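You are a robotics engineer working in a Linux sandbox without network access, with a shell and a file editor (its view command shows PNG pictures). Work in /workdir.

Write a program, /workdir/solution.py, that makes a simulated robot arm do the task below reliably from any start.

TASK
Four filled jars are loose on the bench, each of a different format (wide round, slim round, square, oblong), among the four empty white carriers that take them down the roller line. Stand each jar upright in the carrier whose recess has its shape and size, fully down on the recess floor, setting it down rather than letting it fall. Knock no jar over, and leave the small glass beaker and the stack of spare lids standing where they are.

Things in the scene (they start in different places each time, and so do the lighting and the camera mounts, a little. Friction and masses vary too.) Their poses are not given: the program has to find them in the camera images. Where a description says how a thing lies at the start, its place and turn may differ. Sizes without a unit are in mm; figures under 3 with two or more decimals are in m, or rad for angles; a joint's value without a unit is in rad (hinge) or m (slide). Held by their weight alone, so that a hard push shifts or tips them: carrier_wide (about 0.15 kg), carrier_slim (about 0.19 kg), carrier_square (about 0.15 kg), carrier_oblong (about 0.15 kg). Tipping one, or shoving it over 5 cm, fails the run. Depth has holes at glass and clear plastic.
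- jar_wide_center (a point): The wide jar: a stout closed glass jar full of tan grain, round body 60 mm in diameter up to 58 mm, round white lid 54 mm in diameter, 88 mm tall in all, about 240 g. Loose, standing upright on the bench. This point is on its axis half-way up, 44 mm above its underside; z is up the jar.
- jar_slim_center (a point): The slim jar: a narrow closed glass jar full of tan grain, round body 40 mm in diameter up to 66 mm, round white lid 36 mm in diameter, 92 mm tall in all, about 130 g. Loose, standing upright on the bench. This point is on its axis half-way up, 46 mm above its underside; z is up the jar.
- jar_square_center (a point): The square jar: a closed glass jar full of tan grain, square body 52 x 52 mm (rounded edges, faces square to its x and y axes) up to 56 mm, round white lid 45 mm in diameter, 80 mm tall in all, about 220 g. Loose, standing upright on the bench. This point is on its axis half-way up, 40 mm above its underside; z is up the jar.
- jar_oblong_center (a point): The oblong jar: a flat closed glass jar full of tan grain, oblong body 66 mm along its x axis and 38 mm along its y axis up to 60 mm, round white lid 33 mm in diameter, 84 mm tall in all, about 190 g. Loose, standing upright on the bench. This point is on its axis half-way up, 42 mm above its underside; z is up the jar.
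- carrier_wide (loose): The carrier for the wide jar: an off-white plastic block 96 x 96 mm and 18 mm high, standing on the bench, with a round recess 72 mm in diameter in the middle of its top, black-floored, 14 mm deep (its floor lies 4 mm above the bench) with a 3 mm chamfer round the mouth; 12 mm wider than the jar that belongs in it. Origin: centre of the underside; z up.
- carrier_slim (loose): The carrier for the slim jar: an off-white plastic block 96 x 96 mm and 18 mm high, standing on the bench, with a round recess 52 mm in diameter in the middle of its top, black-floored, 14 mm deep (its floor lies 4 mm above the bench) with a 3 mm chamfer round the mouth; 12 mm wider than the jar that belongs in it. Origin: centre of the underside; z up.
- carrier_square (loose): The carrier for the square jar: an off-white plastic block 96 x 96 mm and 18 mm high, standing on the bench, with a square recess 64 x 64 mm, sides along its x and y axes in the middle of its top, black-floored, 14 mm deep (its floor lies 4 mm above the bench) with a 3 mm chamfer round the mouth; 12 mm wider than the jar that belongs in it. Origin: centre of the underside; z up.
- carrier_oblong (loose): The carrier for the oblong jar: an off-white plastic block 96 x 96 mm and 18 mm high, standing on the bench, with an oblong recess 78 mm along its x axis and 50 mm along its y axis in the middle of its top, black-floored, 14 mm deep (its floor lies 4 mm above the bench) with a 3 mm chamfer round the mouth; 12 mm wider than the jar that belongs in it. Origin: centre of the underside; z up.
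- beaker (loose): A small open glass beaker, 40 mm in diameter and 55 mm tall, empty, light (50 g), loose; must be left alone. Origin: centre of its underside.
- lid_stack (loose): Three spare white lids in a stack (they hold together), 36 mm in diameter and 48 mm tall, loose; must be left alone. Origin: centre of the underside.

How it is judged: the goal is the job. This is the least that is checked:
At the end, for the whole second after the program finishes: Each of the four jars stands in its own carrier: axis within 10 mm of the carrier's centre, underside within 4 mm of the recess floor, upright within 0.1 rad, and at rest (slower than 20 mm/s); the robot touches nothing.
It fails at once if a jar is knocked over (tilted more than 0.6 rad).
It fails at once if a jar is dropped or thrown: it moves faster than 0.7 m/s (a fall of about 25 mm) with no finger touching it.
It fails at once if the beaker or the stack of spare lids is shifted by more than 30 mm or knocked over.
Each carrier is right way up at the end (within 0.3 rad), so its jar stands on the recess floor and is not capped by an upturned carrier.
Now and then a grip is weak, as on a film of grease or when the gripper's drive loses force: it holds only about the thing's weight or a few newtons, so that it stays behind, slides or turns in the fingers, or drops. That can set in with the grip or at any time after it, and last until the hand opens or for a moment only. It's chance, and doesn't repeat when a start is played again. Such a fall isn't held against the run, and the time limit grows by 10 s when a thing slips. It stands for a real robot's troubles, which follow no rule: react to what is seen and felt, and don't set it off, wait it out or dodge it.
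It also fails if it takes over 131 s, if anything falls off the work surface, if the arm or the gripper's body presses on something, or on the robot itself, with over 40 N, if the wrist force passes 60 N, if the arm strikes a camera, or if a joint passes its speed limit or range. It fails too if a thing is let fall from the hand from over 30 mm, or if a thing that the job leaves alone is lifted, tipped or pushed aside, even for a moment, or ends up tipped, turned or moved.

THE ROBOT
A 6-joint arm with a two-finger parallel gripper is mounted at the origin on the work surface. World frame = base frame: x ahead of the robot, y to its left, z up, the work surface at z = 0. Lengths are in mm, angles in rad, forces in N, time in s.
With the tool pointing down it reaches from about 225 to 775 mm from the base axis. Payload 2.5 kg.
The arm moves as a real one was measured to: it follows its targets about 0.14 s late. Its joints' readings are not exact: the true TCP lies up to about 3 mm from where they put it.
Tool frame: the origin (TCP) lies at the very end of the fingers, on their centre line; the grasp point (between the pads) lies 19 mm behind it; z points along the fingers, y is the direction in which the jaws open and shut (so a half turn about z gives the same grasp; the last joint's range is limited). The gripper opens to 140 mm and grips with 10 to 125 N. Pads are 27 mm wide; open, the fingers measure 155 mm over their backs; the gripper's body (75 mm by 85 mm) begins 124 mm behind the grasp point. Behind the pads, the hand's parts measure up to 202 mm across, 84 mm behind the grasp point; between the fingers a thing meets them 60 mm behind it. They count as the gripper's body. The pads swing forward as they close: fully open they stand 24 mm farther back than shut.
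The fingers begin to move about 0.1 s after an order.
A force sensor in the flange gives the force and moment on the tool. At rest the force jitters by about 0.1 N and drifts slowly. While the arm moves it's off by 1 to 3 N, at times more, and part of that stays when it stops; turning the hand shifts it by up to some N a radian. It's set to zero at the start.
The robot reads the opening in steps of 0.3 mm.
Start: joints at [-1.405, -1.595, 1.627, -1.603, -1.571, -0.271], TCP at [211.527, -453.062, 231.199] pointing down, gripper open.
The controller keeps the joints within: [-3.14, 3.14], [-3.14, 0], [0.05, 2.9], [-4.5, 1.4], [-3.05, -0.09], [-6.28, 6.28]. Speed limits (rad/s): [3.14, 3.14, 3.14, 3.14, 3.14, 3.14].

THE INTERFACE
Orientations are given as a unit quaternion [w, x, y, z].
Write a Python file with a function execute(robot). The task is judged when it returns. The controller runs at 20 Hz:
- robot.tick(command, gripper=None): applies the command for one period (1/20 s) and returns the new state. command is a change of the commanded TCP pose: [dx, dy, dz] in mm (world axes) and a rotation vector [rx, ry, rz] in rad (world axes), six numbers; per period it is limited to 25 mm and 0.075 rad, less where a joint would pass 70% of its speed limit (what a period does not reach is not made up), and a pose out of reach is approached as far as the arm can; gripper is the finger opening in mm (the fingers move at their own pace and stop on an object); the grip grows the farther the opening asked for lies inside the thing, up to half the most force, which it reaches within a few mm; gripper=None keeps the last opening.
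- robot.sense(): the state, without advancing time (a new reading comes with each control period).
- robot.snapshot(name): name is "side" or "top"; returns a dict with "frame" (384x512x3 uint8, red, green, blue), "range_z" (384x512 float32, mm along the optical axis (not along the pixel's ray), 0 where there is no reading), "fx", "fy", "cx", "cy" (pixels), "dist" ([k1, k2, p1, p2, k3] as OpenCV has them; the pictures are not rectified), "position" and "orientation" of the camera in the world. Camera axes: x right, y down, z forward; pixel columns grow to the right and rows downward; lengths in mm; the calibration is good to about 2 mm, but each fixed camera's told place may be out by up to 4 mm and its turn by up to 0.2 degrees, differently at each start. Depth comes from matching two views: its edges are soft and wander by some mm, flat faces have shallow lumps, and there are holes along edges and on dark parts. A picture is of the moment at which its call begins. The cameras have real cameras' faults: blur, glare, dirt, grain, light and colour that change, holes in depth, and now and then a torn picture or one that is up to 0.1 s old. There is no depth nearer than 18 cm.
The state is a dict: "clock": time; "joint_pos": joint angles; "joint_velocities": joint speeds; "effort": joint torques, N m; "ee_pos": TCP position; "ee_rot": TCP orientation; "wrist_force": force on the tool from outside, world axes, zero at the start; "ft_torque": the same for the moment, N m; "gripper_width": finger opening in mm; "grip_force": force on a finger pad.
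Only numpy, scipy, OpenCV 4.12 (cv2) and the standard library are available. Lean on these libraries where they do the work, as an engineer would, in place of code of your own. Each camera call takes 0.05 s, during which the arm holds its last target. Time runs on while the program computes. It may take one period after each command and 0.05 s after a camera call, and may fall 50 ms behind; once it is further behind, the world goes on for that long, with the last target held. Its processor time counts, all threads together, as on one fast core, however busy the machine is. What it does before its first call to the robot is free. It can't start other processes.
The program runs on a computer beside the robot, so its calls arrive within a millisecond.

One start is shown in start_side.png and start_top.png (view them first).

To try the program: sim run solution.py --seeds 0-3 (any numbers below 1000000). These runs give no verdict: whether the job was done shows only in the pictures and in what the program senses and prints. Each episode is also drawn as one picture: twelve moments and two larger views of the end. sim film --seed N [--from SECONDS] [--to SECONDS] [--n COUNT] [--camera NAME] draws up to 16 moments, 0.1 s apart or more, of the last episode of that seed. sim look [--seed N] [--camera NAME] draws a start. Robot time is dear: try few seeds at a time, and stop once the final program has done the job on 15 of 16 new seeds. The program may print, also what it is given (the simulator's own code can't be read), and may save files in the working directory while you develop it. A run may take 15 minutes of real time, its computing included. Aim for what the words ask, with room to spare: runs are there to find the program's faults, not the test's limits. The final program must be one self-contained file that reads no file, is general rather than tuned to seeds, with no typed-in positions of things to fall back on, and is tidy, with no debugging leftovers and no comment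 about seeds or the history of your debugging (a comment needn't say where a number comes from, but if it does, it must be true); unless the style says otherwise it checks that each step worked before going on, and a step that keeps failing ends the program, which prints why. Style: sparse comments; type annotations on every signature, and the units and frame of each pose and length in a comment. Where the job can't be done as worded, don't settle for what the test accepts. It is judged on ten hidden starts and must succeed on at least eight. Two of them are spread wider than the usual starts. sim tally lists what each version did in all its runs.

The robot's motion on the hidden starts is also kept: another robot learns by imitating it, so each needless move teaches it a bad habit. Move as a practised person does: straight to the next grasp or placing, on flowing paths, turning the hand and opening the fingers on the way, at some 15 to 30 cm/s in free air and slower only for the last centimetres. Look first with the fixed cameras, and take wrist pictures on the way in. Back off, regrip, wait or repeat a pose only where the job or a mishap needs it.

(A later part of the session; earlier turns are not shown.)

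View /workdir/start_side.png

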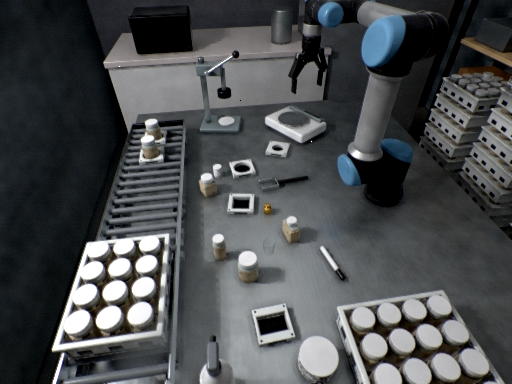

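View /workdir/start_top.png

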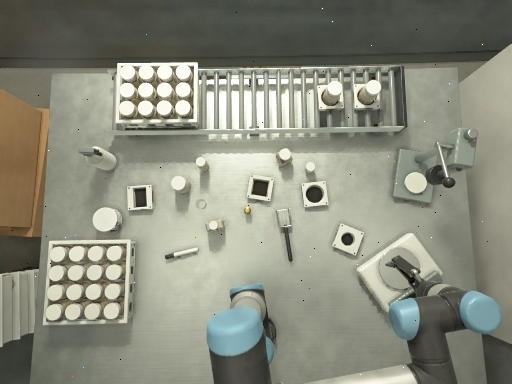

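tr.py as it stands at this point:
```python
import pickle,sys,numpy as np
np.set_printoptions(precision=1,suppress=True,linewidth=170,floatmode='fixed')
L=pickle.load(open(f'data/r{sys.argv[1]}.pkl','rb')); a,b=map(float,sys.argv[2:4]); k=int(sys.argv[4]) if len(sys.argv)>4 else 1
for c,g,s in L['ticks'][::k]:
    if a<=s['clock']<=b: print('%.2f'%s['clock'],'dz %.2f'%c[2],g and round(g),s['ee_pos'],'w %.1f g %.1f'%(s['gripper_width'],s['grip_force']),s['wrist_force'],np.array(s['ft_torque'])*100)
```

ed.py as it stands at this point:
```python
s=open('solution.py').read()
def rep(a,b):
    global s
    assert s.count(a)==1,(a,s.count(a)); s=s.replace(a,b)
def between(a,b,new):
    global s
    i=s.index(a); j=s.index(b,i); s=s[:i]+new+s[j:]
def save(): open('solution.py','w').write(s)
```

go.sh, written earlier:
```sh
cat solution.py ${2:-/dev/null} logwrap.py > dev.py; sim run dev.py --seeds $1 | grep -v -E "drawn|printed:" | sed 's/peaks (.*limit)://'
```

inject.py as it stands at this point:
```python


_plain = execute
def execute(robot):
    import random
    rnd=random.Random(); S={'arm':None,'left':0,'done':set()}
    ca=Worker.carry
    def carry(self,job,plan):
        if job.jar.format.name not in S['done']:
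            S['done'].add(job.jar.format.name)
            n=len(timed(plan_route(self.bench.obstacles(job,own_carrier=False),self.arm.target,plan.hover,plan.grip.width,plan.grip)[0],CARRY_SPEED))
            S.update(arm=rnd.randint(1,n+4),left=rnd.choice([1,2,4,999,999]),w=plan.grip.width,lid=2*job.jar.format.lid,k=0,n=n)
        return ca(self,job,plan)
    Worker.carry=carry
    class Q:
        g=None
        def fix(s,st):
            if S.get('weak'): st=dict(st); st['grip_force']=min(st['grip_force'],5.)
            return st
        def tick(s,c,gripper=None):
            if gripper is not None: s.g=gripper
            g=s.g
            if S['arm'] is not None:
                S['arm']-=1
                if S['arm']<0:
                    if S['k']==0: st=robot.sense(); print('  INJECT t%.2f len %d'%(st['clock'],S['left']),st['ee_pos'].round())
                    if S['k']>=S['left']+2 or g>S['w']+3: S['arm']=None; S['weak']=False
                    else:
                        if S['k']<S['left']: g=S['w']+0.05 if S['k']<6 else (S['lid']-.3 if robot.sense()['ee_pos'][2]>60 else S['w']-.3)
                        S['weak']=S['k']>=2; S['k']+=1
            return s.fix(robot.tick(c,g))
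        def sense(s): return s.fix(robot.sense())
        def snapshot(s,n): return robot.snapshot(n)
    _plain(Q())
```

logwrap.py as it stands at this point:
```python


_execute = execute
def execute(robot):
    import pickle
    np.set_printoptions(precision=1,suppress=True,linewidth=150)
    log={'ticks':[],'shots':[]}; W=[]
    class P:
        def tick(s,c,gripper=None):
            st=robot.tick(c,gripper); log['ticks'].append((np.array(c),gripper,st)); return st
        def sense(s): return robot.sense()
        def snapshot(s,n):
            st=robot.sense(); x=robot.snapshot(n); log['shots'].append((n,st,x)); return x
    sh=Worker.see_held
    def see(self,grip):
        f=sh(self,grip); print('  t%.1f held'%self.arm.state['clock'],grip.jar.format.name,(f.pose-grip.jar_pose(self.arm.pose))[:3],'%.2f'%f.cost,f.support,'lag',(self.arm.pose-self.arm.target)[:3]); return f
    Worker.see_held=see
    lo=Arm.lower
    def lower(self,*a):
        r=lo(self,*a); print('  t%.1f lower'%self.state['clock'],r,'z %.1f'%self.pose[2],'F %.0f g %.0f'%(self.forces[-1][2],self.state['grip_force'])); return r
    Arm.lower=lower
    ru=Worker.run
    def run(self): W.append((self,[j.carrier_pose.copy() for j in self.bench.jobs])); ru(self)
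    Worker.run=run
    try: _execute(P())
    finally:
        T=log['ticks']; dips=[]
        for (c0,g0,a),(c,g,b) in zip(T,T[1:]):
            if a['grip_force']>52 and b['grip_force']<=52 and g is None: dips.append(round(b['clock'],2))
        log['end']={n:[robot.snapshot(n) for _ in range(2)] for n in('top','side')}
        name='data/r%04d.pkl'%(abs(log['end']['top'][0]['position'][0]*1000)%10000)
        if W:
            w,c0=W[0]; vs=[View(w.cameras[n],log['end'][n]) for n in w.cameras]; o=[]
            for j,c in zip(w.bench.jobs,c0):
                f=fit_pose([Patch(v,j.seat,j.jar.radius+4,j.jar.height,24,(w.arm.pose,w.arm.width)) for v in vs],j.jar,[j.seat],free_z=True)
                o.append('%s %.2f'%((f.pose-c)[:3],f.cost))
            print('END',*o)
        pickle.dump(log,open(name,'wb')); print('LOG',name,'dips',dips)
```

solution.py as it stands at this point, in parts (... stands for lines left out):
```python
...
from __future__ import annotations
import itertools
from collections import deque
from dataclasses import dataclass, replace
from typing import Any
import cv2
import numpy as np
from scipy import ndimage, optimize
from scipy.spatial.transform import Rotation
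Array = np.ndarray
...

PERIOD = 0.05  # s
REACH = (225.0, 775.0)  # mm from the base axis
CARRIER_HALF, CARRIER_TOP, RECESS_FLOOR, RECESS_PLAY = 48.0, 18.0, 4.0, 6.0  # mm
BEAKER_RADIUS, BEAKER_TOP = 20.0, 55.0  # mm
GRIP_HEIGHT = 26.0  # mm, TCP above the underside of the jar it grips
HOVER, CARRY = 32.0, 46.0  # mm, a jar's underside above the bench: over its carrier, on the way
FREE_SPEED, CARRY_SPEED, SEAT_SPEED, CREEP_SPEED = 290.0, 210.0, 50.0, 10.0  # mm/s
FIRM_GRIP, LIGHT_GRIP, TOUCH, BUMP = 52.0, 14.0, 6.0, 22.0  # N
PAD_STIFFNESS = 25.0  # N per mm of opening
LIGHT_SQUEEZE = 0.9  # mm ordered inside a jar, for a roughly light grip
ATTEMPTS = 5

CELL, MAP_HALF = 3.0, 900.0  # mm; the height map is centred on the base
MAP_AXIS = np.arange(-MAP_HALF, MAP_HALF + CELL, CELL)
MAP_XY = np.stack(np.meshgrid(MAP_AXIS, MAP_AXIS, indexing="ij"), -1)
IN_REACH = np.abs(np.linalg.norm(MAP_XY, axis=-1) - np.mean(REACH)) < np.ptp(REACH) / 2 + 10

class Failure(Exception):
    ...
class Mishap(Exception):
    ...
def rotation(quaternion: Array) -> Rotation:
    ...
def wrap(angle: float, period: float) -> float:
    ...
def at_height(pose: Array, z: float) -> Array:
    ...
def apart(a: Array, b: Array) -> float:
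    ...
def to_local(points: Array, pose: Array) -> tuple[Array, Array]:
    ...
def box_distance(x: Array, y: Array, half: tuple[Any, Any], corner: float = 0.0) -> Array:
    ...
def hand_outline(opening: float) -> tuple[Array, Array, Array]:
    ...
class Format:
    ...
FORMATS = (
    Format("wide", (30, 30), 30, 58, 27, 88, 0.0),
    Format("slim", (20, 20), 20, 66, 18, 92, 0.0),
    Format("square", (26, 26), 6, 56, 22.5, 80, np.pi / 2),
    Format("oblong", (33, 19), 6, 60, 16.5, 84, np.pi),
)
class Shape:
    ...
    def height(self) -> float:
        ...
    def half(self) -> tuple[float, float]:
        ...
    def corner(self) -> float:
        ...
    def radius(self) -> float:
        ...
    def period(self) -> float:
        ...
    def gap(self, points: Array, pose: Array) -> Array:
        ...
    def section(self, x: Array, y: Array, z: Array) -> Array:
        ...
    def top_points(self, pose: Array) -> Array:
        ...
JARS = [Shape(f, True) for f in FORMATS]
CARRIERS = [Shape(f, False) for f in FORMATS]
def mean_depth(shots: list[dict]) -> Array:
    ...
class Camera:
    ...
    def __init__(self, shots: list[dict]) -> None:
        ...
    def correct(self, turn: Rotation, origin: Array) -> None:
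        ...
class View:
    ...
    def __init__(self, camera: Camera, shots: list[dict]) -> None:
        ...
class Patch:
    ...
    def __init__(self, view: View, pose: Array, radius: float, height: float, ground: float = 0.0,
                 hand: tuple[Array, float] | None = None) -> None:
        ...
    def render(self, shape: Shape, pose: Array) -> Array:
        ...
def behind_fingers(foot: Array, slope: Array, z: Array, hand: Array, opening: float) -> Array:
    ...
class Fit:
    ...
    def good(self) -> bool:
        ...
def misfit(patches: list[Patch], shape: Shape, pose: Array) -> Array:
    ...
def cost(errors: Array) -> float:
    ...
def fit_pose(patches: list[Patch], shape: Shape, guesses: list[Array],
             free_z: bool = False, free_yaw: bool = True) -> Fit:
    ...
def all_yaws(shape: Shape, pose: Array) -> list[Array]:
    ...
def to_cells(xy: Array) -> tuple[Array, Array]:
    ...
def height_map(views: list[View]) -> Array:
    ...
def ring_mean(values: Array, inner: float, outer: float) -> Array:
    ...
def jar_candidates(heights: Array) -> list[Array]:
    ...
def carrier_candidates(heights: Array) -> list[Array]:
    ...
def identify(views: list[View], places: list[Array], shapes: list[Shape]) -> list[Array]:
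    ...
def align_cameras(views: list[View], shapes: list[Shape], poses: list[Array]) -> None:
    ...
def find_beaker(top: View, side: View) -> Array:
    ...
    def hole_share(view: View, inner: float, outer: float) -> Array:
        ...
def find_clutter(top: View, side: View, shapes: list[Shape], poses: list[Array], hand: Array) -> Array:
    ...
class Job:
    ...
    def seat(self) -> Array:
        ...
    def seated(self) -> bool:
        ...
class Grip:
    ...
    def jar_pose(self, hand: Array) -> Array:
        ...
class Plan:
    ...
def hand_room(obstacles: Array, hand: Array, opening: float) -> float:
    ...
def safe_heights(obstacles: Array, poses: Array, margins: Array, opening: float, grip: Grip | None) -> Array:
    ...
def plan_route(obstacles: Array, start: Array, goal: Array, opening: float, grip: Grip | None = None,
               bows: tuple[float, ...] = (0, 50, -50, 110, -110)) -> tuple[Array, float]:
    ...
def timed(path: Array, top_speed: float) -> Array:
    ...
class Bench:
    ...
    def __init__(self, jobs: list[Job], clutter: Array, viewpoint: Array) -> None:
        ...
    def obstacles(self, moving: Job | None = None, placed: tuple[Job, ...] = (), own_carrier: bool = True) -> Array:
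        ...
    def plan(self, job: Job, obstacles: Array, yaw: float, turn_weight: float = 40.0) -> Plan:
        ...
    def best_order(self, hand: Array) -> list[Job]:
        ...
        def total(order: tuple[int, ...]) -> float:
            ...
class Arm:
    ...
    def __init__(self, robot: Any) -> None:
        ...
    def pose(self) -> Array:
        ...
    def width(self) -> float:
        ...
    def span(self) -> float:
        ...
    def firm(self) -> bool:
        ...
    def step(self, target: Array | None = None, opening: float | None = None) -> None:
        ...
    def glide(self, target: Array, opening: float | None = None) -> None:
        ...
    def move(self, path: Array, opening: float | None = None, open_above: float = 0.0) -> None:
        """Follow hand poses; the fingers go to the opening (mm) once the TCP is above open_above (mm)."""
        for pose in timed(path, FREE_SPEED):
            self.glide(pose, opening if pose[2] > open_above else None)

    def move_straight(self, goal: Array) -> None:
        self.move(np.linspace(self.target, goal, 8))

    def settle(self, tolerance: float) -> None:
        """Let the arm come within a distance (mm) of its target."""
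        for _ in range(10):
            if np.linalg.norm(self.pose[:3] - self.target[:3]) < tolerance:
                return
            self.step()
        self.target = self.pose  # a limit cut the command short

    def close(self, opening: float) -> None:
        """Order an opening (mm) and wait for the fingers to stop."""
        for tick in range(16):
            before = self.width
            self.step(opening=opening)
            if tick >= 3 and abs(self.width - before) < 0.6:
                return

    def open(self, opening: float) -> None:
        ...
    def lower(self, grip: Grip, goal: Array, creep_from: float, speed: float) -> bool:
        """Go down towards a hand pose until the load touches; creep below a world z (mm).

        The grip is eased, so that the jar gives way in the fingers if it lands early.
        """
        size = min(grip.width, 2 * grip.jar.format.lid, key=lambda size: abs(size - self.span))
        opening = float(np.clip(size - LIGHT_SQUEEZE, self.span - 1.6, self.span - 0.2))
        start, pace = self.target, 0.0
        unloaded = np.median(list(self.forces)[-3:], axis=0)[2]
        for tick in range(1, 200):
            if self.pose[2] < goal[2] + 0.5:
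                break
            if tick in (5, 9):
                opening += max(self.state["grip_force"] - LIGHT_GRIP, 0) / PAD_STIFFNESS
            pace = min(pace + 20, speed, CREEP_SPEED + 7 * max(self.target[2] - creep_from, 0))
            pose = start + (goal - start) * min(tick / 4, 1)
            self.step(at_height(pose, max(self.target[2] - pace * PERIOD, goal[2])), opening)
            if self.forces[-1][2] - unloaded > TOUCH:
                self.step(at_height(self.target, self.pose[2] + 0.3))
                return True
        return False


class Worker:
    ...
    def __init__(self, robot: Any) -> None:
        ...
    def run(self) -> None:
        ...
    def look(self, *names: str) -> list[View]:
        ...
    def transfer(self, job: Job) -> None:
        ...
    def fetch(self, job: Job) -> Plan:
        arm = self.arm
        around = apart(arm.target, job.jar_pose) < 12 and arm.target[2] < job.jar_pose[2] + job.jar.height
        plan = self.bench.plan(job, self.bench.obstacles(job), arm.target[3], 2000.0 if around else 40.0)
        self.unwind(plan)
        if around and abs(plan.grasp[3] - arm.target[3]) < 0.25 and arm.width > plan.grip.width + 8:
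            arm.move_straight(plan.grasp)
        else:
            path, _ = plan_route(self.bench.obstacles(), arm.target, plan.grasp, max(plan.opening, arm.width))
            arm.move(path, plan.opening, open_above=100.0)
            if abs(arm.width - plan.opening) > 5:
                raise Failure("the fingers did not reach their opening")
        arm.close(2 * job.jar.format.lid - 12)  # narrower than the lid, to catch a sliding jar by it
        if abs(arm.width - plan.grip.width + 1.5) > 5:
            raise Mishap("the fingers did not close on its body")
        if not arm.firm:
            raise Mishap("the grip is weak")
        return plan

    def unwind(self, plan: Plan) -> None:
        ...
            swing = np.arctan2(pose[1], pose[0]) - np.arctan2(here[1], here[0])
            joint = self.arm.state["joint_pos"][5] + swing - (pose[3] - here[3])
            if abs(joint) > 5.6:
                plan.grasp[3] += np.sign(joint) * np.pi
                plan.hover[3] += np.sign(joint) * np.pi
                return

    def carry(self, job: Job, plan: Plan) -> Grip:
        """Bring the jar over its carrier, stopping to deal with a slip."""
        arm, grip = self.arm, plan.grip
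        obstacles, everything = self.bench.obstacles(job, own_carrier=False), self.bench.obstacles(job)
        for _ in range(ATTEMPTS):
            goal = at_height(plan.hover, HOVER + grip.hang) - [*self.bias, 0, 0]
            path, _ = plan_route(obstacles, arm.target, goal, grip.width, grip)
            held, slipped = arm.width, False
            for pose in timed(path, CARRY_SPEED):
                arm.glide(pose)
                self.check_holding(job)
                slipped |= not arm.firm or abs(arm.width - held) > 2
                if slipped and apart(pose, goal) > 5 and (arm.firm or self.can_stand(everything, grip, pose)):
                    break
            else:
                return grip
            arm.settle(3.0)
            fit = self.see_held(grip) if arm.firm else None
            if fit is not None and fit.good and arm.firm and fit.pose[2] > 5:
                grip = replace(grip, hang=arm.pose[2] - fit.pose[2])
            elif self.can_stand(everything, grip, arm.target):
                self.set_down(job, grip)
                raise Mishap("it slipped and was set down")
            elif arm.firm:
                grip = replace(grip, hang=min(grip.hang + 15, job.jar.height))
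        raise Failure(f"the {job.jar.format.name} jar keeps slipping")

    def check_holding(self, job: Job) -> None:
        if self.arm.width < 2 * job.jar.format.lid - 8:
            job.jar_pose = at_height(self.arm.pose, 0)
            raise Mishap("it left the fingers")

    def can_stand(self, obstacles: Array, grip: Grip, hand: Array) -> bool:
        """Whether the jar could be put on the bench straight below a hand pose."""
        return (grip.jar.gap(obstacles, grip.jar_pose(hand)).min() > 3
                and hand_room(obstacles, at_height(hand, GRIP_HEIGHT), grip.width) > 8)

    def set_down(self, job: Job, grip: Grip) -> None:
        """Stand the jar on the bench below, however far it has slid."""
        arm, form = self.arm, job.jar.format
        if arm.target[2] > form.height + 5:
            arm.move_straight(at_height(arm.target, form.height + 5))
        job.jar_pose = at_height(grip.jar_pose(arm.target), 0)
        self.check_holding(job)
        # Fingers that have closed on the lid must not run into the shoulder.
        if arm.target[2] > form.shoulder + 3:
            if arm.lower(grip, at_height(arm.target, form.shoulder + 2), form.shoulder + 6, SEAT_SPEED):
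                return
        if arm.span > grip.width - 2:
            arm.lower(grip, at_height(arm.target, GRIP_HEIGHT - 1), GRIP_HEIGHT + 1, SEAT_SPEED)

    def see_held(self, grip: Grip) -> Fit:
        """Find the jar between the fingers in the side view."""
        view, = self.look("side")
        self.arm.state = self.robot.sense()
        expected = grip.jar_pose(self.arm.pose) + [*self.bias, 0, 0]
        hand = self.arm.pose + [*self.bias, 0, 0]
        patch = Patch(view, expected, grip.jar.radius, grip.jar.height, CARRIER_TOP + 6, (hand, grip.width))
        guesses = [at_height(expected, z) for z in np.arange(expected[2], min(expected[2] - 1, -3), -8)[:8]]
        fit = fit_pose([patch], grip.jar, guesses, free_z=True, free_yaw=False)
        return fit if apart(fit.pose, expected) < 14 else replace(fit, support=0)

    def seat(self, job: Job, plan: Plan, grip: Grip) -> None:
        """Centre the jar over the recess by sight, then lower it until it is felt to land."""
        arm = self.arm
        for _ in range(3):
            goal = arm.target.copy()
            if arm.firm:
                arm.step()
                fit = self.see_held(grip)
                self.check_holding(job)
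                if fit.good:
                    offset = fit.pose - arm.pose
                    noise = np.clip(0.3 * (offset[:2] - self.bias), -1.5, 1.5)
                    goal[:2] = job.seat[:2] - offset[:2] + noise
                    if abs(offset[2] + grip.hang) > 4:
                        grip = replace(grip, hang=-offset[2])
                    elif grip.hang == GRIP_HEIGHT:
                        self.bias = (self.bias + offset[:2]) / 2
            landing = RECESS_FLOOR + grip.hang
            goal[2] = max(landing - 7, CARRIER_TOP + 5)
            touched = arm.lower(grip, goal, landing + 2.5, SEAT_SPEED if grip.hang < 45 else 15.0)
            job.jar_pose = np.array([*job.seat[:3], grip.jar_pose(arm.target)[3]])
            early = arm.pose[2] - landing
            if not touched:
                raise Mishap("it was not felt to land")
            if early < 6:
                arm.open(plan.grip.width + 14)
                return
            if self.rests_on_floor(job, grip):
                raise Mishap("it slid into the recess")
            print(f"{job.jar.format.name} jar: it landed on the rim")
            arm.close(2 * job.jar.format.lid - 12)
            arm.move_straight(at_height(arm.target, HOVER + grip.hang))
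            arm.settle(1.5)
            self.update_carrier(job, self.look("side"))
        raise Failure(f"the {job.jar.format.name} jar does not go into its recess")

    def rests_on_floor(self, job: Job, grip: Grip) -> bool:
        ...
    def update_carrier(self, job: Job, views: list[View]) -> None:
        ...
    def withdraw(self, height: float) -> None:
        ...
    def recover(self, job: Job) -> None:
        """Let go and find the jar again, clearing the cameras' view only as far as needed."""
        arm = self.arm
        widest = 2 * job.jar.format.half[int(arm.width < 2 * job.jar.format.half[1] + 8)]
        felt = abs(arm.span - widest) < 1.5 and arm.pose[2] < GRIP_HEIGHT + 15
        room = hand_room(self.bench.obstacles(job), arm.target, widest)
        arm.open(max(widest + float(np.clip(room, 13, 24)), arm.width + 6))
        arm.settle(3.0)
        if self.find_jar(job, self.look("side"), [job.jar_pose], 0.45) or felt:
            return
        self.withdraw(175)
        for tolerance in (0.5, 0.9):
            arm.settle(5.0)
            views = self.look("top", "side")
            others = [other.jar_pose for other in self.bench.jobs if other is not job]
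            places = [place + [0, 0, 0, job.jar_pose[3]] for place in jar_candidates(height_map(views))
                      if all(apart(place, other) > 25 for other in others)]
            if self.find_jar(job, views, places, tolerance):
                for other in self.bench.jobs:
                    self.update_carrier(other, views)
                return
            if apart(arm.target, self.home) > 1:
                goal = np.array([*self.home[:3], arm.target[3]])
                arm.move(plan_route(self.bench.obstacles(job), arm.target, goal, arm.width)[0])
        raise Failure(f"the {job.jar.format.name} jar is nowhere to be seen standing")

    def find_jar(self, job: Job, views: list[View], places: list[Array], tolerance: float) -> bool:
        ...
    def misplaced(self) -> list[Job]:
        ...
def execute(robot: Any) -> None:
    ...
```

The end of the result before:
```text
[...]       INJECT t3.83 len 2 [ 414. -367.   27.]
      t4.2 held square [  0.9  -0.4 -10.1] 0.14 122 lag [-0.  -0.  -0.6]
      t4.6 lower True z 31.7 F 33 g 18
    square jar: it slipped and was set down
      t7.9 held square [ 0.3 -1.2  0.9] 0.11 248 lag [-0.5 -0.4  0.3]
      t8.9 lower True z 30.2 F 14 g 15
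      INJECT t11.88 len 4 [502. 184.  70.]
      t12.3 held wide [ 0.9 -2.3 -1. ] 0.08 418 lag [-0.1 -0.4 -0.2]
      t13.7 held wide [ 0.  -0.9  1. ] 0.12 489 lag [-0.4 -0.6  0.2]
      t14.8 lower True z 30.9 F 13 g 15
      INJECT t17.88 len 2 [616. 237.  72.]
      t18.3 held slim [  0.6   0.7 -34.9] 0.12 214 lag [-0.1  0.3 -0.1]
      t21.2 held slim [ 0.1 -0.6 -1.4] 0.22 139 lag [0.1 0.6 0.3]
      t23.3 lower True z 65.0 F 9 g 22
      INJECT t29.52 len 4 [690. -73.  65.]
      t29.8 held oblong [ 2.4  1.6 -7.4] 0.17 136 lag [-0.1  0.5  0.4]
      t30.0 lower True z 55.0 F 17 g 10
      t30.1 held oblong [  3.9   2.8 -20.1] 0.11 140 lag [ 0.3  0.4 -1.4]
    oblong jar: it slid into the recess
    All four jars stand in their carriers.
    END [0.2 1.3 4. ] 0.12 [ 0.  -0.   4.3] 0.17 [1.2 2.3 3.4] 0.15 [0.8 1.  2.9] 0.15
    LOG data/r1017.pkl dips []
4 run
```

```bash
cd /workdir; python3 tr.py 9012 5.8 8.1; echo; python3 tr.py 5338 12.2 13.3;echo; python3 tr.py 9012 4.4 5.1; sim film --seed 14 --from 6.4 --to 7.2 --n 8; sim film --seed 13 --from 5.9 --to 7.4 --n 12
```

```text
5.83 dz 0.00 24 [ 598.2 -168.0   76.3] w 37.3 g 65.0 [ 1.1  1.6 -0.7] [ 1.1  1.4 -3.4]
5.88 dz 0.00 24 [ 594.0 -158.5   76.4] w 37.3 g 65.0 [ 0.6  1.1 -0.3] [-0.2  0.0 -3.6]
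5.92 dz 0.00 24 [ 589.8 -149.0   76.4] w 37.3 g 65.0 [ 0.6  1.5 -0.2] [-0.3 -1.0 -4.9]
5.97 dz 0.00 24 [ 585.7 -139.5   76.5] w 37.3 g 65.0 [1.3 1.8 1.0] [ 1.1 -0.3 -4.7]
6.03 dz 0.00 40 [ 581.5 -130.0   76.5] w 37.3 g 65.0 [1.4 0.9 0.0] [ 2.9 -0.9 -6.4]
6.08 dz 0.00 40 [ 577.4 -120.4   76.5] w 37.3 g 65.0 [ 0.7  1.4 -0.7] [ 0.7  0.4 -1.9]
6.12 dz 0.00 40 [ 573.3 -110.9   76.5] w 40.0 g 0.0 [ 1.1  1.4 -0.3] [-0.8  1.3 -1.9]
6.17 dz 0.00 40 [ 569.1 -101.5   76.6] w 40.0 g 0.0 [1.8 2.3 0.7] [ 1.3  0.4 -1.0]
6.22 dz 0.00 40 [565.0 -92.1  76.6] w 40.0 g 0.1 [ 2.0 -0.1  2.4] [-10.6  -3.3  -3.4]
6.28 dz 0.00 40 [560.6 -82.6  76.6] w 40.0 g 0.0 [2.4 2.0 1.3] [ 5.2  1.5 -1.3]
6.33 dz 0.00 36 [556.2 -73.1  76.6] w 40.0 g 0.1 [0.7 1.0 0.5] [-3.3  4.2 -4.4]
6.38 dz 0.00 36 [551.7 -63.8  76.6] w 40.0 g 0.0 [1.8 0.2 0.8] [ 1.2 -0.5 -4.0]
6.42 dz 0.00 36 [547.1 -54.5  76.6] w 35.9 g 0.7 [ 2.2 -0.1 -0.4] [ -2.0 -16.6  -4.0]
6.47 dz 0.00 36 [542.2 -45.3  76.5] w 35.6 g 1.8 [ 1.6 -0.2 -2.4] [-16.9  -8.6  -2.9]
6.53 dz 0.00 36 [537.3 -36.2  76.5] w 35.6 g 1.7 [ 3.8  0.0 -1.5] [-14.6  -8.4  -5.3]
6.58 dz 0.00 36 [532.2 -27.2  76.5] w 35.6 g 1.6 [ 1.7 -0.4 -1.5] [-15.1 -10.0  -2.7]
6.62 dz 0.00 36 [527.0 -18.2  76.5] w 35.6 g 1.6 [ 2.2 -0.1 -1.1] [-14.9  -7.8  -4.1]
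6.67 dz 0.00 36 [521.5  -9.4  76.5] w 35.6 g 1.6 [ 1.2  0.6 -2.4] [-13.2  -2.8  -4.6]
6.72 dz -0.01 36 [515.8  -0.7  76.5] w 35.6 g 1.6 [ 0.6 -1.6 -1.1] [-7.1 -7.7 -2.2]
6.78 dz -0.05 36 [509.9   7.8  76.5] w 35.6 g 1.6 [ 2.2 -0.3 -1.7] [-5.6 -8.8  0.4]
6.83 dz 0.00 36 [503.8  16.0  76.5] w 35.6 g 1.6 [-0.1  2.2  1.3] [20.9 14.8 -2.6]
6.88 dz 0.00 36 [499.0  22.2  76.5] w 35.6 g 1.6 [-0.6  2.7 -0.7] [22.4 18.7 -4.3]
6.92 dz 0.00 36 [496.3  25.7  76.5] w 35.6 g 1.6 [-0.3  2.5 -0.8] [10.3 14.3 -5.3]
6.97 dz 0.00 36 [495.0  27.3  76.6] w 35.6 g 1.6 [ 0.5  0.4 -0.6] [ 5.1  7.7 -4.0]
7.03 dz -1.00 36 [494.3  28.1  76.5] w 35.6 g 1.6 [ 1.9  0.2 -0.0] [ 3.7  4.5 -5.7]
7.08 dz -1.70 36 [494.0  28.5  76.2] w 35.6 g 1.6 [2.0 0.8 0.4] [ 3.0  1.1 -7.5]
7.12 dz -1.11 36 [493.9  28.7  75.5] w 35.6 g 1.6 [1.5 1.5 1.2] [31.3 10.4 -6.7]
7.17 dz -0.72 36 [493.8  28.8  74.4] w 35.6 g 1.7 [0.7 1.9 1.9] [46.8 24.3 -5.7]
7.22 dz -0.50 36 [493.7  28.9  73.4] w 35.6 g 1.6 [0.1 1.8 0.9] [29.9 32.8 -8.1]
7.28 dz -0.50 36 [493.6  28.9  72.5] w 35.6 g 1.6 [0.1 2.1 1.5] [47.9 42.3 -6.7]
7.33 dz -0.50 36 [493.6  29.0  71.8] w 35.6 g 1.6 [0.1 2.3 1.6] [51.9 42.4 -7.0]
7.38 dz -0.50 36 [493.6  29.0  71.2] w 35.6 g 1.6 [0.2 1.8 2.1] [38.6 32.9 -8.9]
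7.42 dz -0.50 36 [493.6  28.9  70.7] w 35.6 g 1.6 [0.1 2.1 1.5] [40.5 38.3 -9.3]
7.47 dz -0.50 36 [493.6  28.9  70.2] w 35.6 g 1.6 [0.1 1.9 2.2] [ 39.1  40.6 -11.3]
7.53 dz -0.50 36 [493.6  28.9  69.6] w 35.6 g 1.6 [0.3 2.2 2.5] [46.8 42.3 -9.4]
7.58 dz -0.41 36 [493.6  28.9  69.1] w 35.6 g 1.6 [0.0 1.9 1.3] [ 38.0  40.2 -10.7]
7.62 dz 0.00 36 [493.6  28.9  68.7] w 35.6 g 1.6 [-0.2  2.2  1.8] [ 41.8  41.4 -10.6]
7.67 dz 0.00 36 [493.6  28.9  68.3] w 35.6 g 1.6 [0.3 2.4 1.7] [42.3 41.5 -9.7]
7.72 dz 0.00 64 [493.6  28.9  68.1] w 35.6 g 1.6 [0.3 2.3 1.7] [35.0 39.5 -8.8]
7.78 dz 0.00 64 [493.6  28.9  68.0] w 35.6 g 1.6 [0.3 2.1 1.6] [40.0 42.1 -8.8]
7.83 dz 0.00 64 [493.7  28.8  68.0] w 45.6 g 0.0 [1.2 1.4 1.0] [ 2.0  0.5 -3.2]
7.88 dz 0.00 64 [493.7  28.8  68.0] w 58.0 g 0.0 [0.9 1.6 1.1] [ 3.5  1.2 -2.4]
7.92 dz 0.00 64 [493.7  28.8  68.0] w 63.7 g 0.0 [0.9 1.6 0.7] [ 0.8 -0.0 -2.5]
8.07 dz 0.91 64 [493.7  28.8  68.0] w 64.0 g 0.0 [0.9 1.4 0.5] [ 1.3 -0.7 -2.3]

12.22 dz -0.96 76 [373.2 378.7  33.0] w 75.9 g 0.0 [-1.2  0.3 -1.2] [-2.6 -4.7  2.5]
12.27 dz 0.00 33 [373.2 378.6  29.8] w 75.9 g 0.0 [-1.3  0.9  0.8] [-4.6 -6.9  1.1]
12.32 dz 0.00 33 [373.2 378.7  27.8] w 75.9 g 0.0 [-0.8  0.9  0.4] [-5.9 -6.0  0.2]
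12.37 dz 0.00 33 [373.2 378.7  26.8] w 66.2 g 0.0 [-0.9  0.8 -0.3] [-3.8 -6.6  0.9]
12.42 dz 0.00 33 [373.2 378.7  26.4] w 53.7 g 0.0 [-1.5  1.2 -0.0] [-4.4 -7.8  2.7]
12.47 dz 0.00 33 [373.6 379.0  26.7] w 50.0 g 63.5 [-2.5  0.7  7.5] [-22.3  69.4   1.3]
12.52 dz 0.00 33 [373.6 379.0  26.7] w 50.0 g 63.9 [-2.9 -0.5 11.0] [-41.2  82.2  -0.2]
12.57 dz 0.96 33 [373.6 379.0  26.7] w 50.0 g 63.9 [-2.5 -0.3 10.3] [-37.0  78.7  -0.6]
12.62 dz 2.76 33 [373.6 378.9  26.8] w 50.0 g 62.8 [-0.5  1.9 -0.3] [ 10.7 -30.9   2.5]
12.67 dz 4.60 33 [373.2 378.7  27.3] w 50.0 g 62.6 [-1.1  1.4 -2.9] [-6.7 -3.8  0.7]
12.72 dz 6.24 33 [373.1 378.4  29.4] w 51.6 g 11.3 [-2.1  2.3 -3.1] [-5.2 -2.2  3.3]
12.77 dz 0.00 33 [373.4 378.0  33.0] w 51.8 g 6.8 [-1.5  1.7 -0.1] [-7.0  4.8  2.9]
12.82 dz 0.00 33 [373.9 377.6  36.6] w 51.8 g 6.2 [-1.8  1.4 -0.1] [-2.5  6.8  1.1]
12.87 dz 0.00 33 [374.2 377.3  38.7] w 51.8 g 5.9 [-0.9  1.2  0.1] [-4.0  6.6  3.6]
12.92 dz -1.00 51 [374.2 377.1  39.7] w 51.8 g 5.7 [-1.3  1.1 -0.2] [-4.5  6.7  3.2]
12.97 dz -2.00 51 [374.3 377.1  39.9] w 51.8 g 5.8 [-1.4  1.7  0.2] [ 1.1 14.2  4.1]
13.02 dz -2.50 51 [374.8 377.3  39.9] w 51.0 g 21.5 [-3.8 -0.8 17.2] [-57.4  72.5   3.1]
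13.07 dz 5.10 51 [375.1 377.4  39.4] w 51.3 g 18.5 [-10.1  -3.9  38.1] [-195.9  318.6    0.6]
13.12 dz 0.00 76 [375.1 377.5  39.6] w 51.3 g 16.4 [-2.7  1.1 13.8] [-23.6  48.6   1.4]
13.17 dz 0.00 76 [374.9 377.3  39.8] w 51.3 g 15.4 [-0.3  1.9  1.6] [  7.1 -44.3   3.2]
13.22 dz 0.00 76 [374.4 377.0  39.8] w 61.3 g 0.0 [-1.6  1.1 -0.2] [-6.4 -4.6  0.3]
13.27 dz 0.00 76 [374.3 376.9  39.9] w 73.4 g 0.0 [-1.3  1.3  0.6] [-8.0 -6.0  2.9]

4.42 dz 0.00 24 [ 643.5 -260.8   26.3] w 41.6 g 0.0 [-3.6 -1.4 -0.1] [-33.9  83.5  -4.4]
4.47 dz 0.00 24 [ 643.9 -261.0   26.7] w 37.5 g 61.8 [-0.1  0.8  2.4] [ 6.0  9.5 -2.1]
4.53 dz 0.00 24 [ 643.9 -261.0   26.6] w 37.5 g 62.0 [0.3 1.4 5.5] [17.2 25.3 -2.8]
4.58 dz 0.96 24 [ 643.9 -261.0   26.6] w 37.5 g 62.0 [0.5 1.5 5.7] [14.4 21.1 -2.6]
4.62 dz 2.78 24 [ 643.8 -261.0   26.7] w 37.5 g 61.5 [ 1.2  1.2 -0.3] [-3.8 -5.2 -3.3]
4.67 dz 4.64 24 [ 643.5 -260.8   27.3] w 37.5 g 61.4 [ 0.2  1.3 -2.0] [ 1.4  0.2 -1.7]
4.72 dz 6.28 24 [ 643.3 -260.6   29.3] w 37.5 g 61.4 [ 0.3  0.2 -2.4] [-5.3 -1.6 -2.8]
4.78 dz 7.10 24 [ 643.2 -260.0   33.0] w 38.9 g 19.0 [ 0.9  0.0 -2.5] [-11.9  -0.4  -4.2]
4.83 dz 0.00 24 [ 643.0 -258.4   38.1] w 39.1 g 10.7 [ 1.1  0.3 -0.2] [-4.7  2.4 -5.6]
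4.88 dz 0.00 24 [ 643.1 -256.7   42.7] w 37.3 g 65.0 [0.4 1.7 0.0] [ 4.9 -3.4 -4.1]
4.92 dz 0.00 24 [ 643.1 -255.5   45.5] w 37.3 g 65.0 [ 0.9  1.7 -0.3] [ 5.0  0.4 -3.3]
5.08 dz 0.96 24 [ 642.8 -254.5   47.5] w 37.3 g 65.0 [ 1.1  0.6 -1.0] [ 0.1  0.2 -4.8]
picture: /workdir/pics/part_0_14.png
picture: /workdir/pics/part_1_13.png
```

View /workdir/pics/part_0_14.png

View /workdir/pics/film_31_13.png

```bash
cd /workdir; ls -t pics | head -8
```

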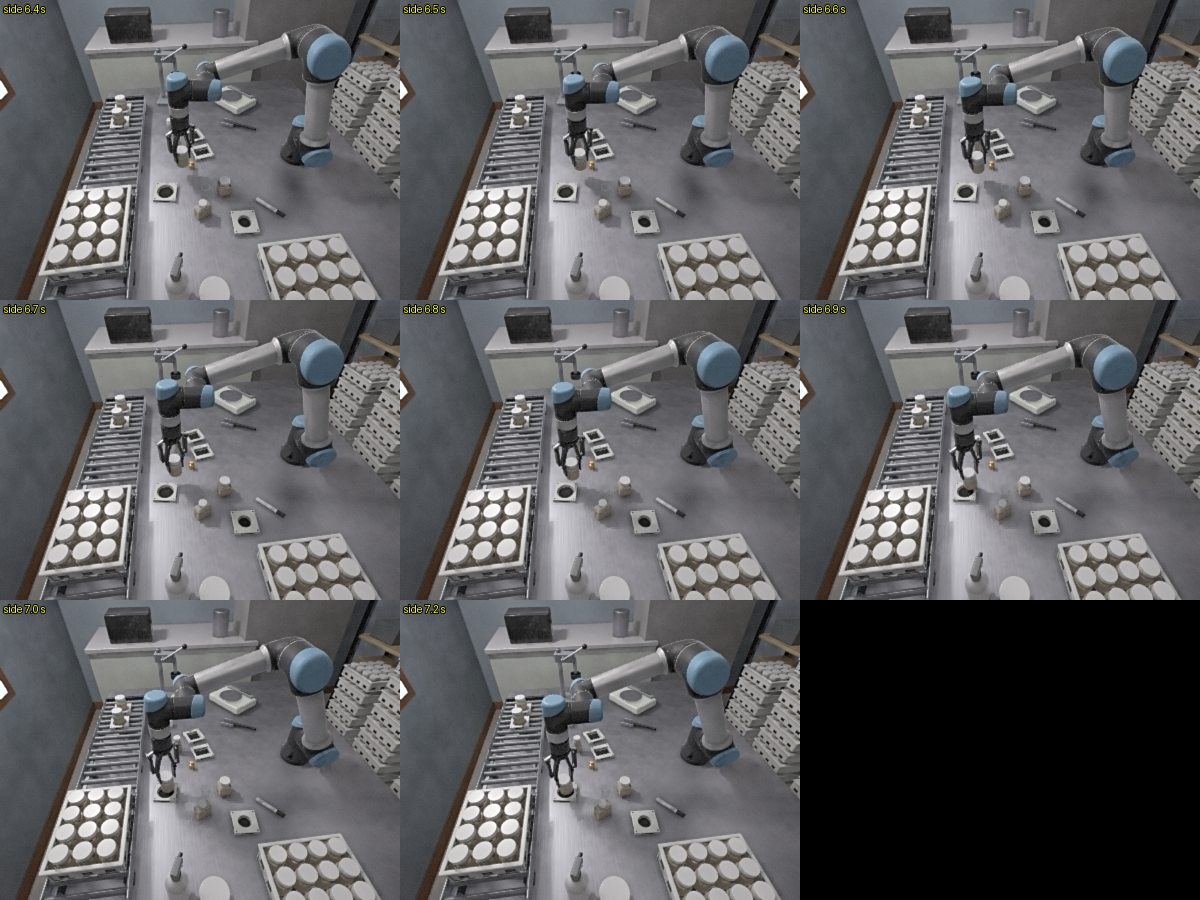

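```text
The path /workdir/pics/film_31_13.png does not exist. Please provide a valid path.
```

```text
part_1_13.png
part_0_14.png
film_37_15.png
film_37_14.png
film_37_13.png
film_37_12.png
crop.png
film_33_11.png
```

```bash
cd /workdir; python3 - <<'E'
from ed import *
between('    def carry(','    def check_holding','''    def carry(self, job: Job, plan: Plan) -> Grip:
        """Bring the jar over its carrier. At any change in the grip, stop and look."""
        arm, grip, unsafe = self.arm, plan.grip, False
        obstacles, everything = self.bench.obstacles(job, own_carrier=False), self.bench.obstacles(job)
        for _ in range(2 * ATTEMPTS):
            goal = at_height(plan.hover, HOVER + grip.hang) - [*self.bias, 0, 0]
            path, _ = plan_route(obstacles, arm.target, goal, grip.width, grip)
            firm, span = arm.firm, arm.span
            for pose in timed(path, CARRY_SPEED):
                arm.glide(pose)
                self.check_holding(job)
                if arm.firm != firm or abs(arm.span - span) > 2:
                    arm.brake()
                    break
                if unsafe and self.can_stand(everything, grip, pose):
                    break
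            else:
                return grip
            arm.settle(3.0)
            fit = self.see_held(grip)
            self.check_holding(job)
            by_lid = arm.span < grip.width - 2
            if fit.good:
                grip = replace(grip, hang=arm.pose[2] - fit.pose[2])
            elif by_lid:
                grip = replace(grip, hang=job.jar.height - 8)
            unsafe |= by_lid or not (arm.firm and fit.good)
            underside = arm.pose[2] - grip.hang
            if unsafe and self.can_stand(everything, grip, arm.target):
                job.jar_pose = at_height(grip.jar_pose(arm.target), 0)
                if not (fit.good and underside < 4):
                    self.set_down(job, grip)
                raise Mishap("it slipped and was set down")
            if not arm.firm and underside < CARRIER_TOP + 4:
                arm.regrip(grip.jar)  # it has come down on a carrier
            if apart(arm.target, goal) < 5:
                return grip
        raise Failure(f"the {job.jar.format.name} jar keeps slipping")

''')
between('    def set_down','    def see_held','''    def set_down(self, job: Job, grip: Grip) -> None:
        """Stand the jar on the bench below, however far it slides meanwhile."""
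        arm, form = self.arm, job.jar.format
        if arm.target[2] > form.height + 5:
            arm.move_straight(at_height(arm.target, form.height + 5))
            self.check_holding(job)
        # Fingers that have closed on the lid may run into the shoulder.
        by_lid = arm.span < grip.width - 2
        lowest = form.shoulder if by_lid else GRIP_HEIGHT
        arm.lower(grip, at_height(arm.target, lowest - 2), lowest + 2, CAREFUL_SPEED * (1 if by_lid else 2))

''')
rep("FREE_SPEED, CARRY_SPEED, SEAT_SPEED, CREEP_SPEED = 290.0, 210.0, 50.0, 10.0","FREE_SPEED, CARRY_SPEED, SEAT_SPEED, CAREFUL_SPEED, CREEP_SPEED = 290.0, 210.0, 50.0, 15.0, 10.0")
rep("if grip.hang < 45 else 15.0","if grip.hang < 45 else CAREFUL_SPEED")
rep('''LIGHT_SQUEEZE = 0.9  # mm ordered inside a jar, for a roughly light grip
''','''ROUND_SQUEEZE, FLAT_SQUEEZE = 0.9, 0.6  # mm ordered inside a round or flat face for a light grip
''')
rep('''        opening = float(np.clip(size - LIGHT_SQUEEZE,''','''        squeeze = FLAT_SQUEEZE if size == grip.width and grip.jar.period else ROUND_SQUEEZE
        opening = float(np.clip(size - squeeze,''')
rep('''    def settle(''','''    def brake(self) -> None:
        """Stop short of the last target, which lies ahead of the arm."""
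        self.step((self.target + self.pose) / 2)

    def settle(''')
between('    def close(','    def open(','''    def close(self, jar: Shape) -> None:
        """Grip with full force, ordering less than the lid's size so that a sliding jar is caught by it."""
        for tick in range(16):
            before = self.width
            self.step(opening=2 * jar.format.lid - 12)
            if tick >= 3 and abs(self.width - before) < 0.6:
                return

    def regrip(self, jar: Shape) -> None:
        """Take a new hold on a supported jar, too briefly for it to topple."""
        self.step(opening=self.span + 4)
        self.close(jar)

''')
rep("arm.close(2 * job.jar.format.lid - 12)  # narrower than the lid, to catch a sliding jar by it","arm.close(job.jar)")
rep("arm.close(2 * job.jar.format.lid - 12)","arm.close(job.jar)")
rep("abs(arm.width - plan.grip.width + 1.5) > 5","abs(arm.span - plan.grip.width) > 3")
between("            goal = arm.target.copy()\n","            landing =",'''            arm.step()
            goal, fit = arm.target.copy(), self.see_held(grip)
            self.check_holding(job)
            if fit.good:
                offset = fit.pose - arm.pose
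                noise = np.clip(0.3 * (offset[:2] - self.bias), -1.5, 1.5)
                goal[:2] = job.seat[:2] - offset[:2] + noise
                if abs(offset[2] + grip.hang) > 4:
                    grip = replace(grip, hang=-offset[2])
                elif grip.hang == GRIP_HEIGHT:
                    self.bias = (self.bias + offset[:2]) / 2
''')
rep("arm.pose[2] < GRIP_HEIGHT + 15","arm.pose[2] < job.jar.format.shoulder")
rep('''np.arange(expected[2], min(expected[2] - 1, -3), -8)[:8]]''','''np.linspace(expected[2], max(expected[2] - 56, 0), 8)]''')
save()
E
sed -i 's/rnd.choice(\[1,2,4,999,999\])/rnd.choice([1,2,999,999,999])/; s/arm=rnd.randint(1,n+4)/arm=rnd.randint(1,n)/' inject.py
sed -i "s/ and g is None: dips/ and (g is None or g==g0): dips/" logwrap.py
rm data/r*; sh go.sh 13-18 inject.py
```

```text
seed 13: ran (34.44 s, 1.34 s of it while the program computed)
   {'wrist_N': 18.18, 'joint_speed': 0.52}
      INJECT t5.24 len 2 [ 628. -195.   70.]
      t5.6 held slim [  0.8   1.9 -33.2] 0.14 133 lag [-0.3  0.8  0.1]
      t6.3 lower False z 64.3 F 0 g 21
    slim jar: it slipped and was set down
      t9.5 held slim [1.4 0.3 1.3] 0.11 131 lag [ 0.2 -0.4  0.5]
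      t10.6 lower True z 29.3 F 22 g 13
      t13.9 held oblong [-0.8  0.5 -2.2] 0.12 441 lag [0.4 0.2 0.7]
      INJECT t14.24 len 999 [359. 395.  34.]
      t14.7 lower True z 25.9 F 9 g 4
    oblong jar: it slipped and was set down
      t17.4 held oblong [-0.2 -0.   0.3] 0.14 444 lag [-0.8  0.   0.2]
      t18.3 lower True z 30.8 F 10 g 15
      INJECT t23.09 len 1 [ 533. -244.  105.]
      t23.4 held square [-0.2 -0.5 -1.1] 0.10 181 lag [-0.3 -0.7 -0.5]
      t24.2 held square [0.9 0.1 4. ] 0.16 170 lag [-0.2  0.4  0.4]
      t25.3 lower True z 30.2 F 18 g 15
      INJECT t28.19 len 999 [435. -85.  29.]
      t28.5 held wide [ -1.2  -2.4 -26.8] 0.13 232 lag [ 0.9 -0.1  1.1]
    wide jar: it slipped and was set down
      t30.8 held wide [ 0.  -0.9 -1.2] 0.12 314 lag [-0.7 -0.1  0.3]
      t31.7 lower True z 30.7 F 12 g 6
    All four jars stand in their carriers.
    END [ 1.7 -0.2  4.4] 0.15 [0.1 1.4 3.7] 0.21 [ 1.9 -1.2  3.8] 0.16 [0.4 0.1 3.9] 0.14
    LOG data/r9012.pkl dips [5.74, 9.69, 13.74, 17.54, 23.24, 24.34, 28.34, 30.94]
seed 14: ran (35.51 s, 1.61 s of it while the program computed)
   {'wrist_N': 18.78, 'joint_speed': 0.33}
      INJECT t5.12 len 1 [ 477. -195.   87.]
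      t5.5 held wide [ 1.  -0.4 -7.7] 0.15 216 lag [ 0.2  0.9 -0.2]
      t7.8 held wide [-0.4  0.8  2.2] 0.17 382 lag [-0.5 -0.3  0.3]
      t8.9 lower True z 36.9 F 9 g 9
      INJECT t13.53 len 999 [474. -84.  72.]
      t13.9 held square [  2.2  -1.9 -27.8] 0.11 145 lag [ 0.1 -0.8 -0.2]
      t15.3 held square [-0.5  1.1  3.5] 0.16 140 lag [-0.3  0.5  0.5]
      t17.4 lower True z 57.9 F 14 g 20
      INJECT t21.02 len 1 [452.  67.  72.]
      t21.4 held slim [-3.1  0.9 -0.9] 0.10 65 lag [-0.4  0.8 -0. ]
      t23.2 held slim [-2.3 -0.1  0.8] 0.11 135 lag [-0.  -0.6  0.4]
      t24.3 lower True z 29.8 F 16 g 15
      INJECT t26.82 len 999 [521. 289.  27.]
      t27.2 held oblong [-1.8  1.6 -1.9] 0.09 145 lag [0.  0.  0.5]
      t28.3 lower True z 26.2 F 11 g 5
    oblong jar: it slipped and was set down
      t31.6 held oblong [0.1 2.3 0. ] 0.12 129 lag [-0.2  0.5  0.5]
      t32.7 lower True z 29.5 F 19 g 15
    All four jars stand in their carriers.
    END [0.2 1.3 3.4] 0.13 [-0.8  1.5  4. ] 0.12 [0.6 0.8 3.4] 0.15 [ 0.3 -0.5  0.8] 0.13
    LOG data/r6144.pkl dips [5.28, 7.92, 13.68, 15.47, 21.18, 23.32, 26.98, 31.77]
seed 15: ran (32.89 s, 1.39 s of it while the program computed)
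   {'wrist_N': 12.23, 'joint_speed': 0.48}
      INJECT t5.18 len 2 [ 475. -157.   72.]
      t5.5 held square [  1.6   1.2 -13.2] 0.14 230 lag [ 0.3  0.8 -0.2]
      t6.7 held square [1.3 0.8 0.2] 0.12 262 lag [-0.5 -0.3  0.3]
      t7.7 lower True z 43.4 F 9 g 13
      INJECT t10.58 len 1 [503. 174.  69.]
      t10.9 held wide [ 0.8  1.  -0.7] 0.09 403 lag [-0.3  0.8 -0.1]
      t12.4 held wide [-0.4 -1.   0.2] 0.11 491 lag [-0.3 -0.6  0.2]
      t13.4 lower True z 31.0 F 11 g 15
      INJECT t17.43 len 1 [630.  51.  72.]
      t17.8 held slim [ 0.7 -2.  -5.4] 0.11 192 lag [-0.  -0.9 -0.2]
      t19.8 held slim [ 0.5  0.8 -0.6] 0.14 132 lag [-0.1  0.6  0.3]
      t21.0 lower True z 34.4 F 13 g 11
      INJECT t26.98 len 999 [681. -20.  71.]
      t27.3 held oblong [  1.7   4.1 -20.1] 0.11 185 lag [ 0.1 -1.7 -0.3]
      t28.3 held oblong [ 3.1  1.2 -3.2] 0.13 187 lag [-0.3  0.2  0.3]
      t30.2 lower True z 53.1 F 14 g 15
    All four jars stand in their carriers.
    END [0.3 1.1 4.1] 0.13 [-0.  -1.   3.6] 0.18 [0.6 1.8 3.2] 0.17 [ 0.8 -0.4  4.2] 0.14
    LOG data/r1017.pkl dips [6.88, 10.73, 12.58, 17.58, 19.98, 27.13, 28.48]
seed 16: ran (39.71 s, 1.66 s of it while the program computed)
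   {'wrist_N': 38.19, 'joint_speed': 0.37}
      INJECT t4.72 len 999 [ 413. -237.   71.]
      t5.1 held oblong [ -2.3   2.2 -24.4] 0.12 236 lag [0.1 0.8 0.1]
      t5.7 held oblong [-1.3  1.8 -4.4] 0.11 251 lag [ 0.1 -0.1  0.4]
      t6.5 held oblong [-3.1  0.4  1.1] 0.11 267 lag [-0.2 -0.2  0.6]
      t8.5 lower True z 60.2 F 12 g 21
      INJECT t12.22 len 2 [488. -97.  72.]
      t12.6 held slim [  1.7  -0.9 -26.6] 0.10 115 lag [-0.3  0.8  0. ]
      t13.3 lower False z 64.4 F -0 g 20
    slim jar: it slipped and was set down
      t14.8 held slim [ 0.6 -1.5  3. ] 0.06 62 lag [ 0.3 -0.1  0.7]
      t15.6 lower True z 26.3 F 13 g 12
    slim jar: it slipped and was set down
      t17.6 held slim [ 2.6 -3.5 -1.3] 0.06 97 lag [-0.2 -0.4  0.5]
      t18.6 lower True z 29.9 F 18 g 12
      INJECT t22.38 len 999 [448. 267.  94.]
      t22.7 held square [ -8.9   2.8 -48.9] 0.30 328 lag [-0.6  0.6  0. ]
      t23.3 lower True z 79.1 F 46 g 5
    square jar: it slipped and was set down
      t26.2 held square [-1.2  0.   0.3] 0.10 338 lag [ 0.1 -0.4  0.5]
      t27.2 lower True z 30.3 F 22 g 16
      INJECT t34.42 len 999 [561. 346.  71.]
      t34.7 held wide [ 2.3  0.7 -0.3] 0.15 572 lag [-1.3  1.4 -0.3]
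      t35.1 held wide [ 1.5  1.1 -0.9] 0.14 565 lag [-0.6  0.5 -0.1]
      t35.8 held wide [0.6 2.2 2.7] 0.11 571 lag [-0.2 -0.3  0.3]
      t36.9 lower True z 30.0 F 12 g 5
    All four jars stand in their carriers.
    END [-0.5  1.   4.2] 0.13 [0.8 1.2 2.2] 0.13 [-0.9  0.6  3. ] 0.14 [0.6 0.7 3.9] 0.12
    LOG data/r7073.pkl dips [4.88, 5.53, 6.62, 12.72, 14.68, 17.73, 22.52, 26.38, 34.58, 35.92]
seed 17: ran (26.28 s, 1.38 s of it while the program computed)
   {'wrist_N': 19.3, 'joint_speed': 0.45}
      INJECT t4.93 len 999 [ 488. -188.   82.]
      t5.3 held oblong [  2.1   1.4 -22.2] 0.16 218 lag [ 0.5  0.4 -0.3]
      t5.6 held oblong [ 0.5  0.9 -2. ] 0.19 226 lag [ 0.2 -0.   0.3]
      t6.5 held oblong [0.6 0.7 4.3] 0.15 271 lag [-0.6 -0.   0.4]
      t8.7 lower True z 52.4 F 7 g 5
      INJECT t12.53 len 2 [ 505. -180.   72.]
      t12.9 held slim [-0.6  1.5 -0.5] 0.08 90 lag [-0.4  0.7  0.1]
      t13.8 held slim [-1.3 -0.7  0.3] 0.07 84 lag [ 0.1 -0.3  0.6]
      t15.0 lower True z 29.0 F 22 g 16
      INJECT t19.28 len 999 [353. 316.  71.]
      t19.6 held wide [ -1.9   3.  -24.3] 0.13 406 lag [ 0.3 -0.7  0. ]
    wide jar: it left the fingers
    Stopped: the wide jar is nowhere to be seen standing.
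    END [ -14.2  -37.9 -110.3] 0.00 [0.8 0.4 3.5] 0.14 [  5.5 -32.6 -82.2] 0.00 [1.7 1.2 3.8] 0.14
    LOG data/r3858.pkl dips [5.08, 8.28, 13.93, 19.43]
seed 18: ran (33.08 s, 1.28 s of it while the program computed)
   {'wrist_N': 25.86, 'joint_speed': 0.31}
      INJECT t4.33 len 999 [ 487. -213.   29.]
      t4.7 held oblong [-0.5 -0.7 -1.5] 0.08 137 lag [-0.   0.2  0.6]
      t5.9 lower True z 26.2 F 13 g 5
    oblong jar: it slipped and was set down
      t7.9 held oblong [ 2.9 -0.5  0.1] 0.11 204 lag [ 0.1 -0.3  0.6]
      t9.0 lower True z 29.6 F 27 g 17
      INJECT t12.38 len 1 [ 537. -151.   75.]
      t12.7 held wide [-0.5  0.4 -1.1] 0.12 232 lag [-0.5 -0.7 -0.2]
      t14.5 held wide [-1.1  1.4 -0.3] 0.17 175 lag [-0.6  0.7  0.1]
      t15.5 lower True z 30.8 F 9 g 15
      INJECT t19.88 len 999 [538.  -4.  71.]
      t20.2 held square [ 3.  -0.7 -0.2] 0.13 256 lag [-1.   1.3 -0.1]
      t20.6 held square [ 2.1  0.8 -0.3] 0.08 264 lag [-0.3  0.1 -0. ]
      t21.2 held square [0.5 0.8 1.2] 0.14 256 lag [-0.  -0.1  0.6]
      t22.4 lower True z 29.4 F 20 g 5
      INJECT t26.73 len 999 [496. 263.  70.]
      t27.0 held slim [ -1.3  -0.9 -15.6] 0.15 214 lag [ 0.7 -1.  -0.3]
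      t27.4 held slim [ -0.2  -2.5 -10.3] 0.22 214 lag [0.3 0.1 0.7]
      t28.2 held slim [ 0.6 -2.4  2.7] 0.16 222 lag [-0.3  0.   0.5]
      t30.5 lower True z 54.2 F 6 g 3
    All four jars stand in their carriers.
    END [ 1.8 -1.1  4.6] 0.18 [ 0.4 -0.6  4.6] 0.16 [1.1 1.2 2.1] 0.20 [-0.6 -0.2  2.6] 0.15
    LOG data/r4797.pkl dips [4.48, 8.03, 12.53, 14.63, 20.03, 21.38, 26.88]
6 run
```

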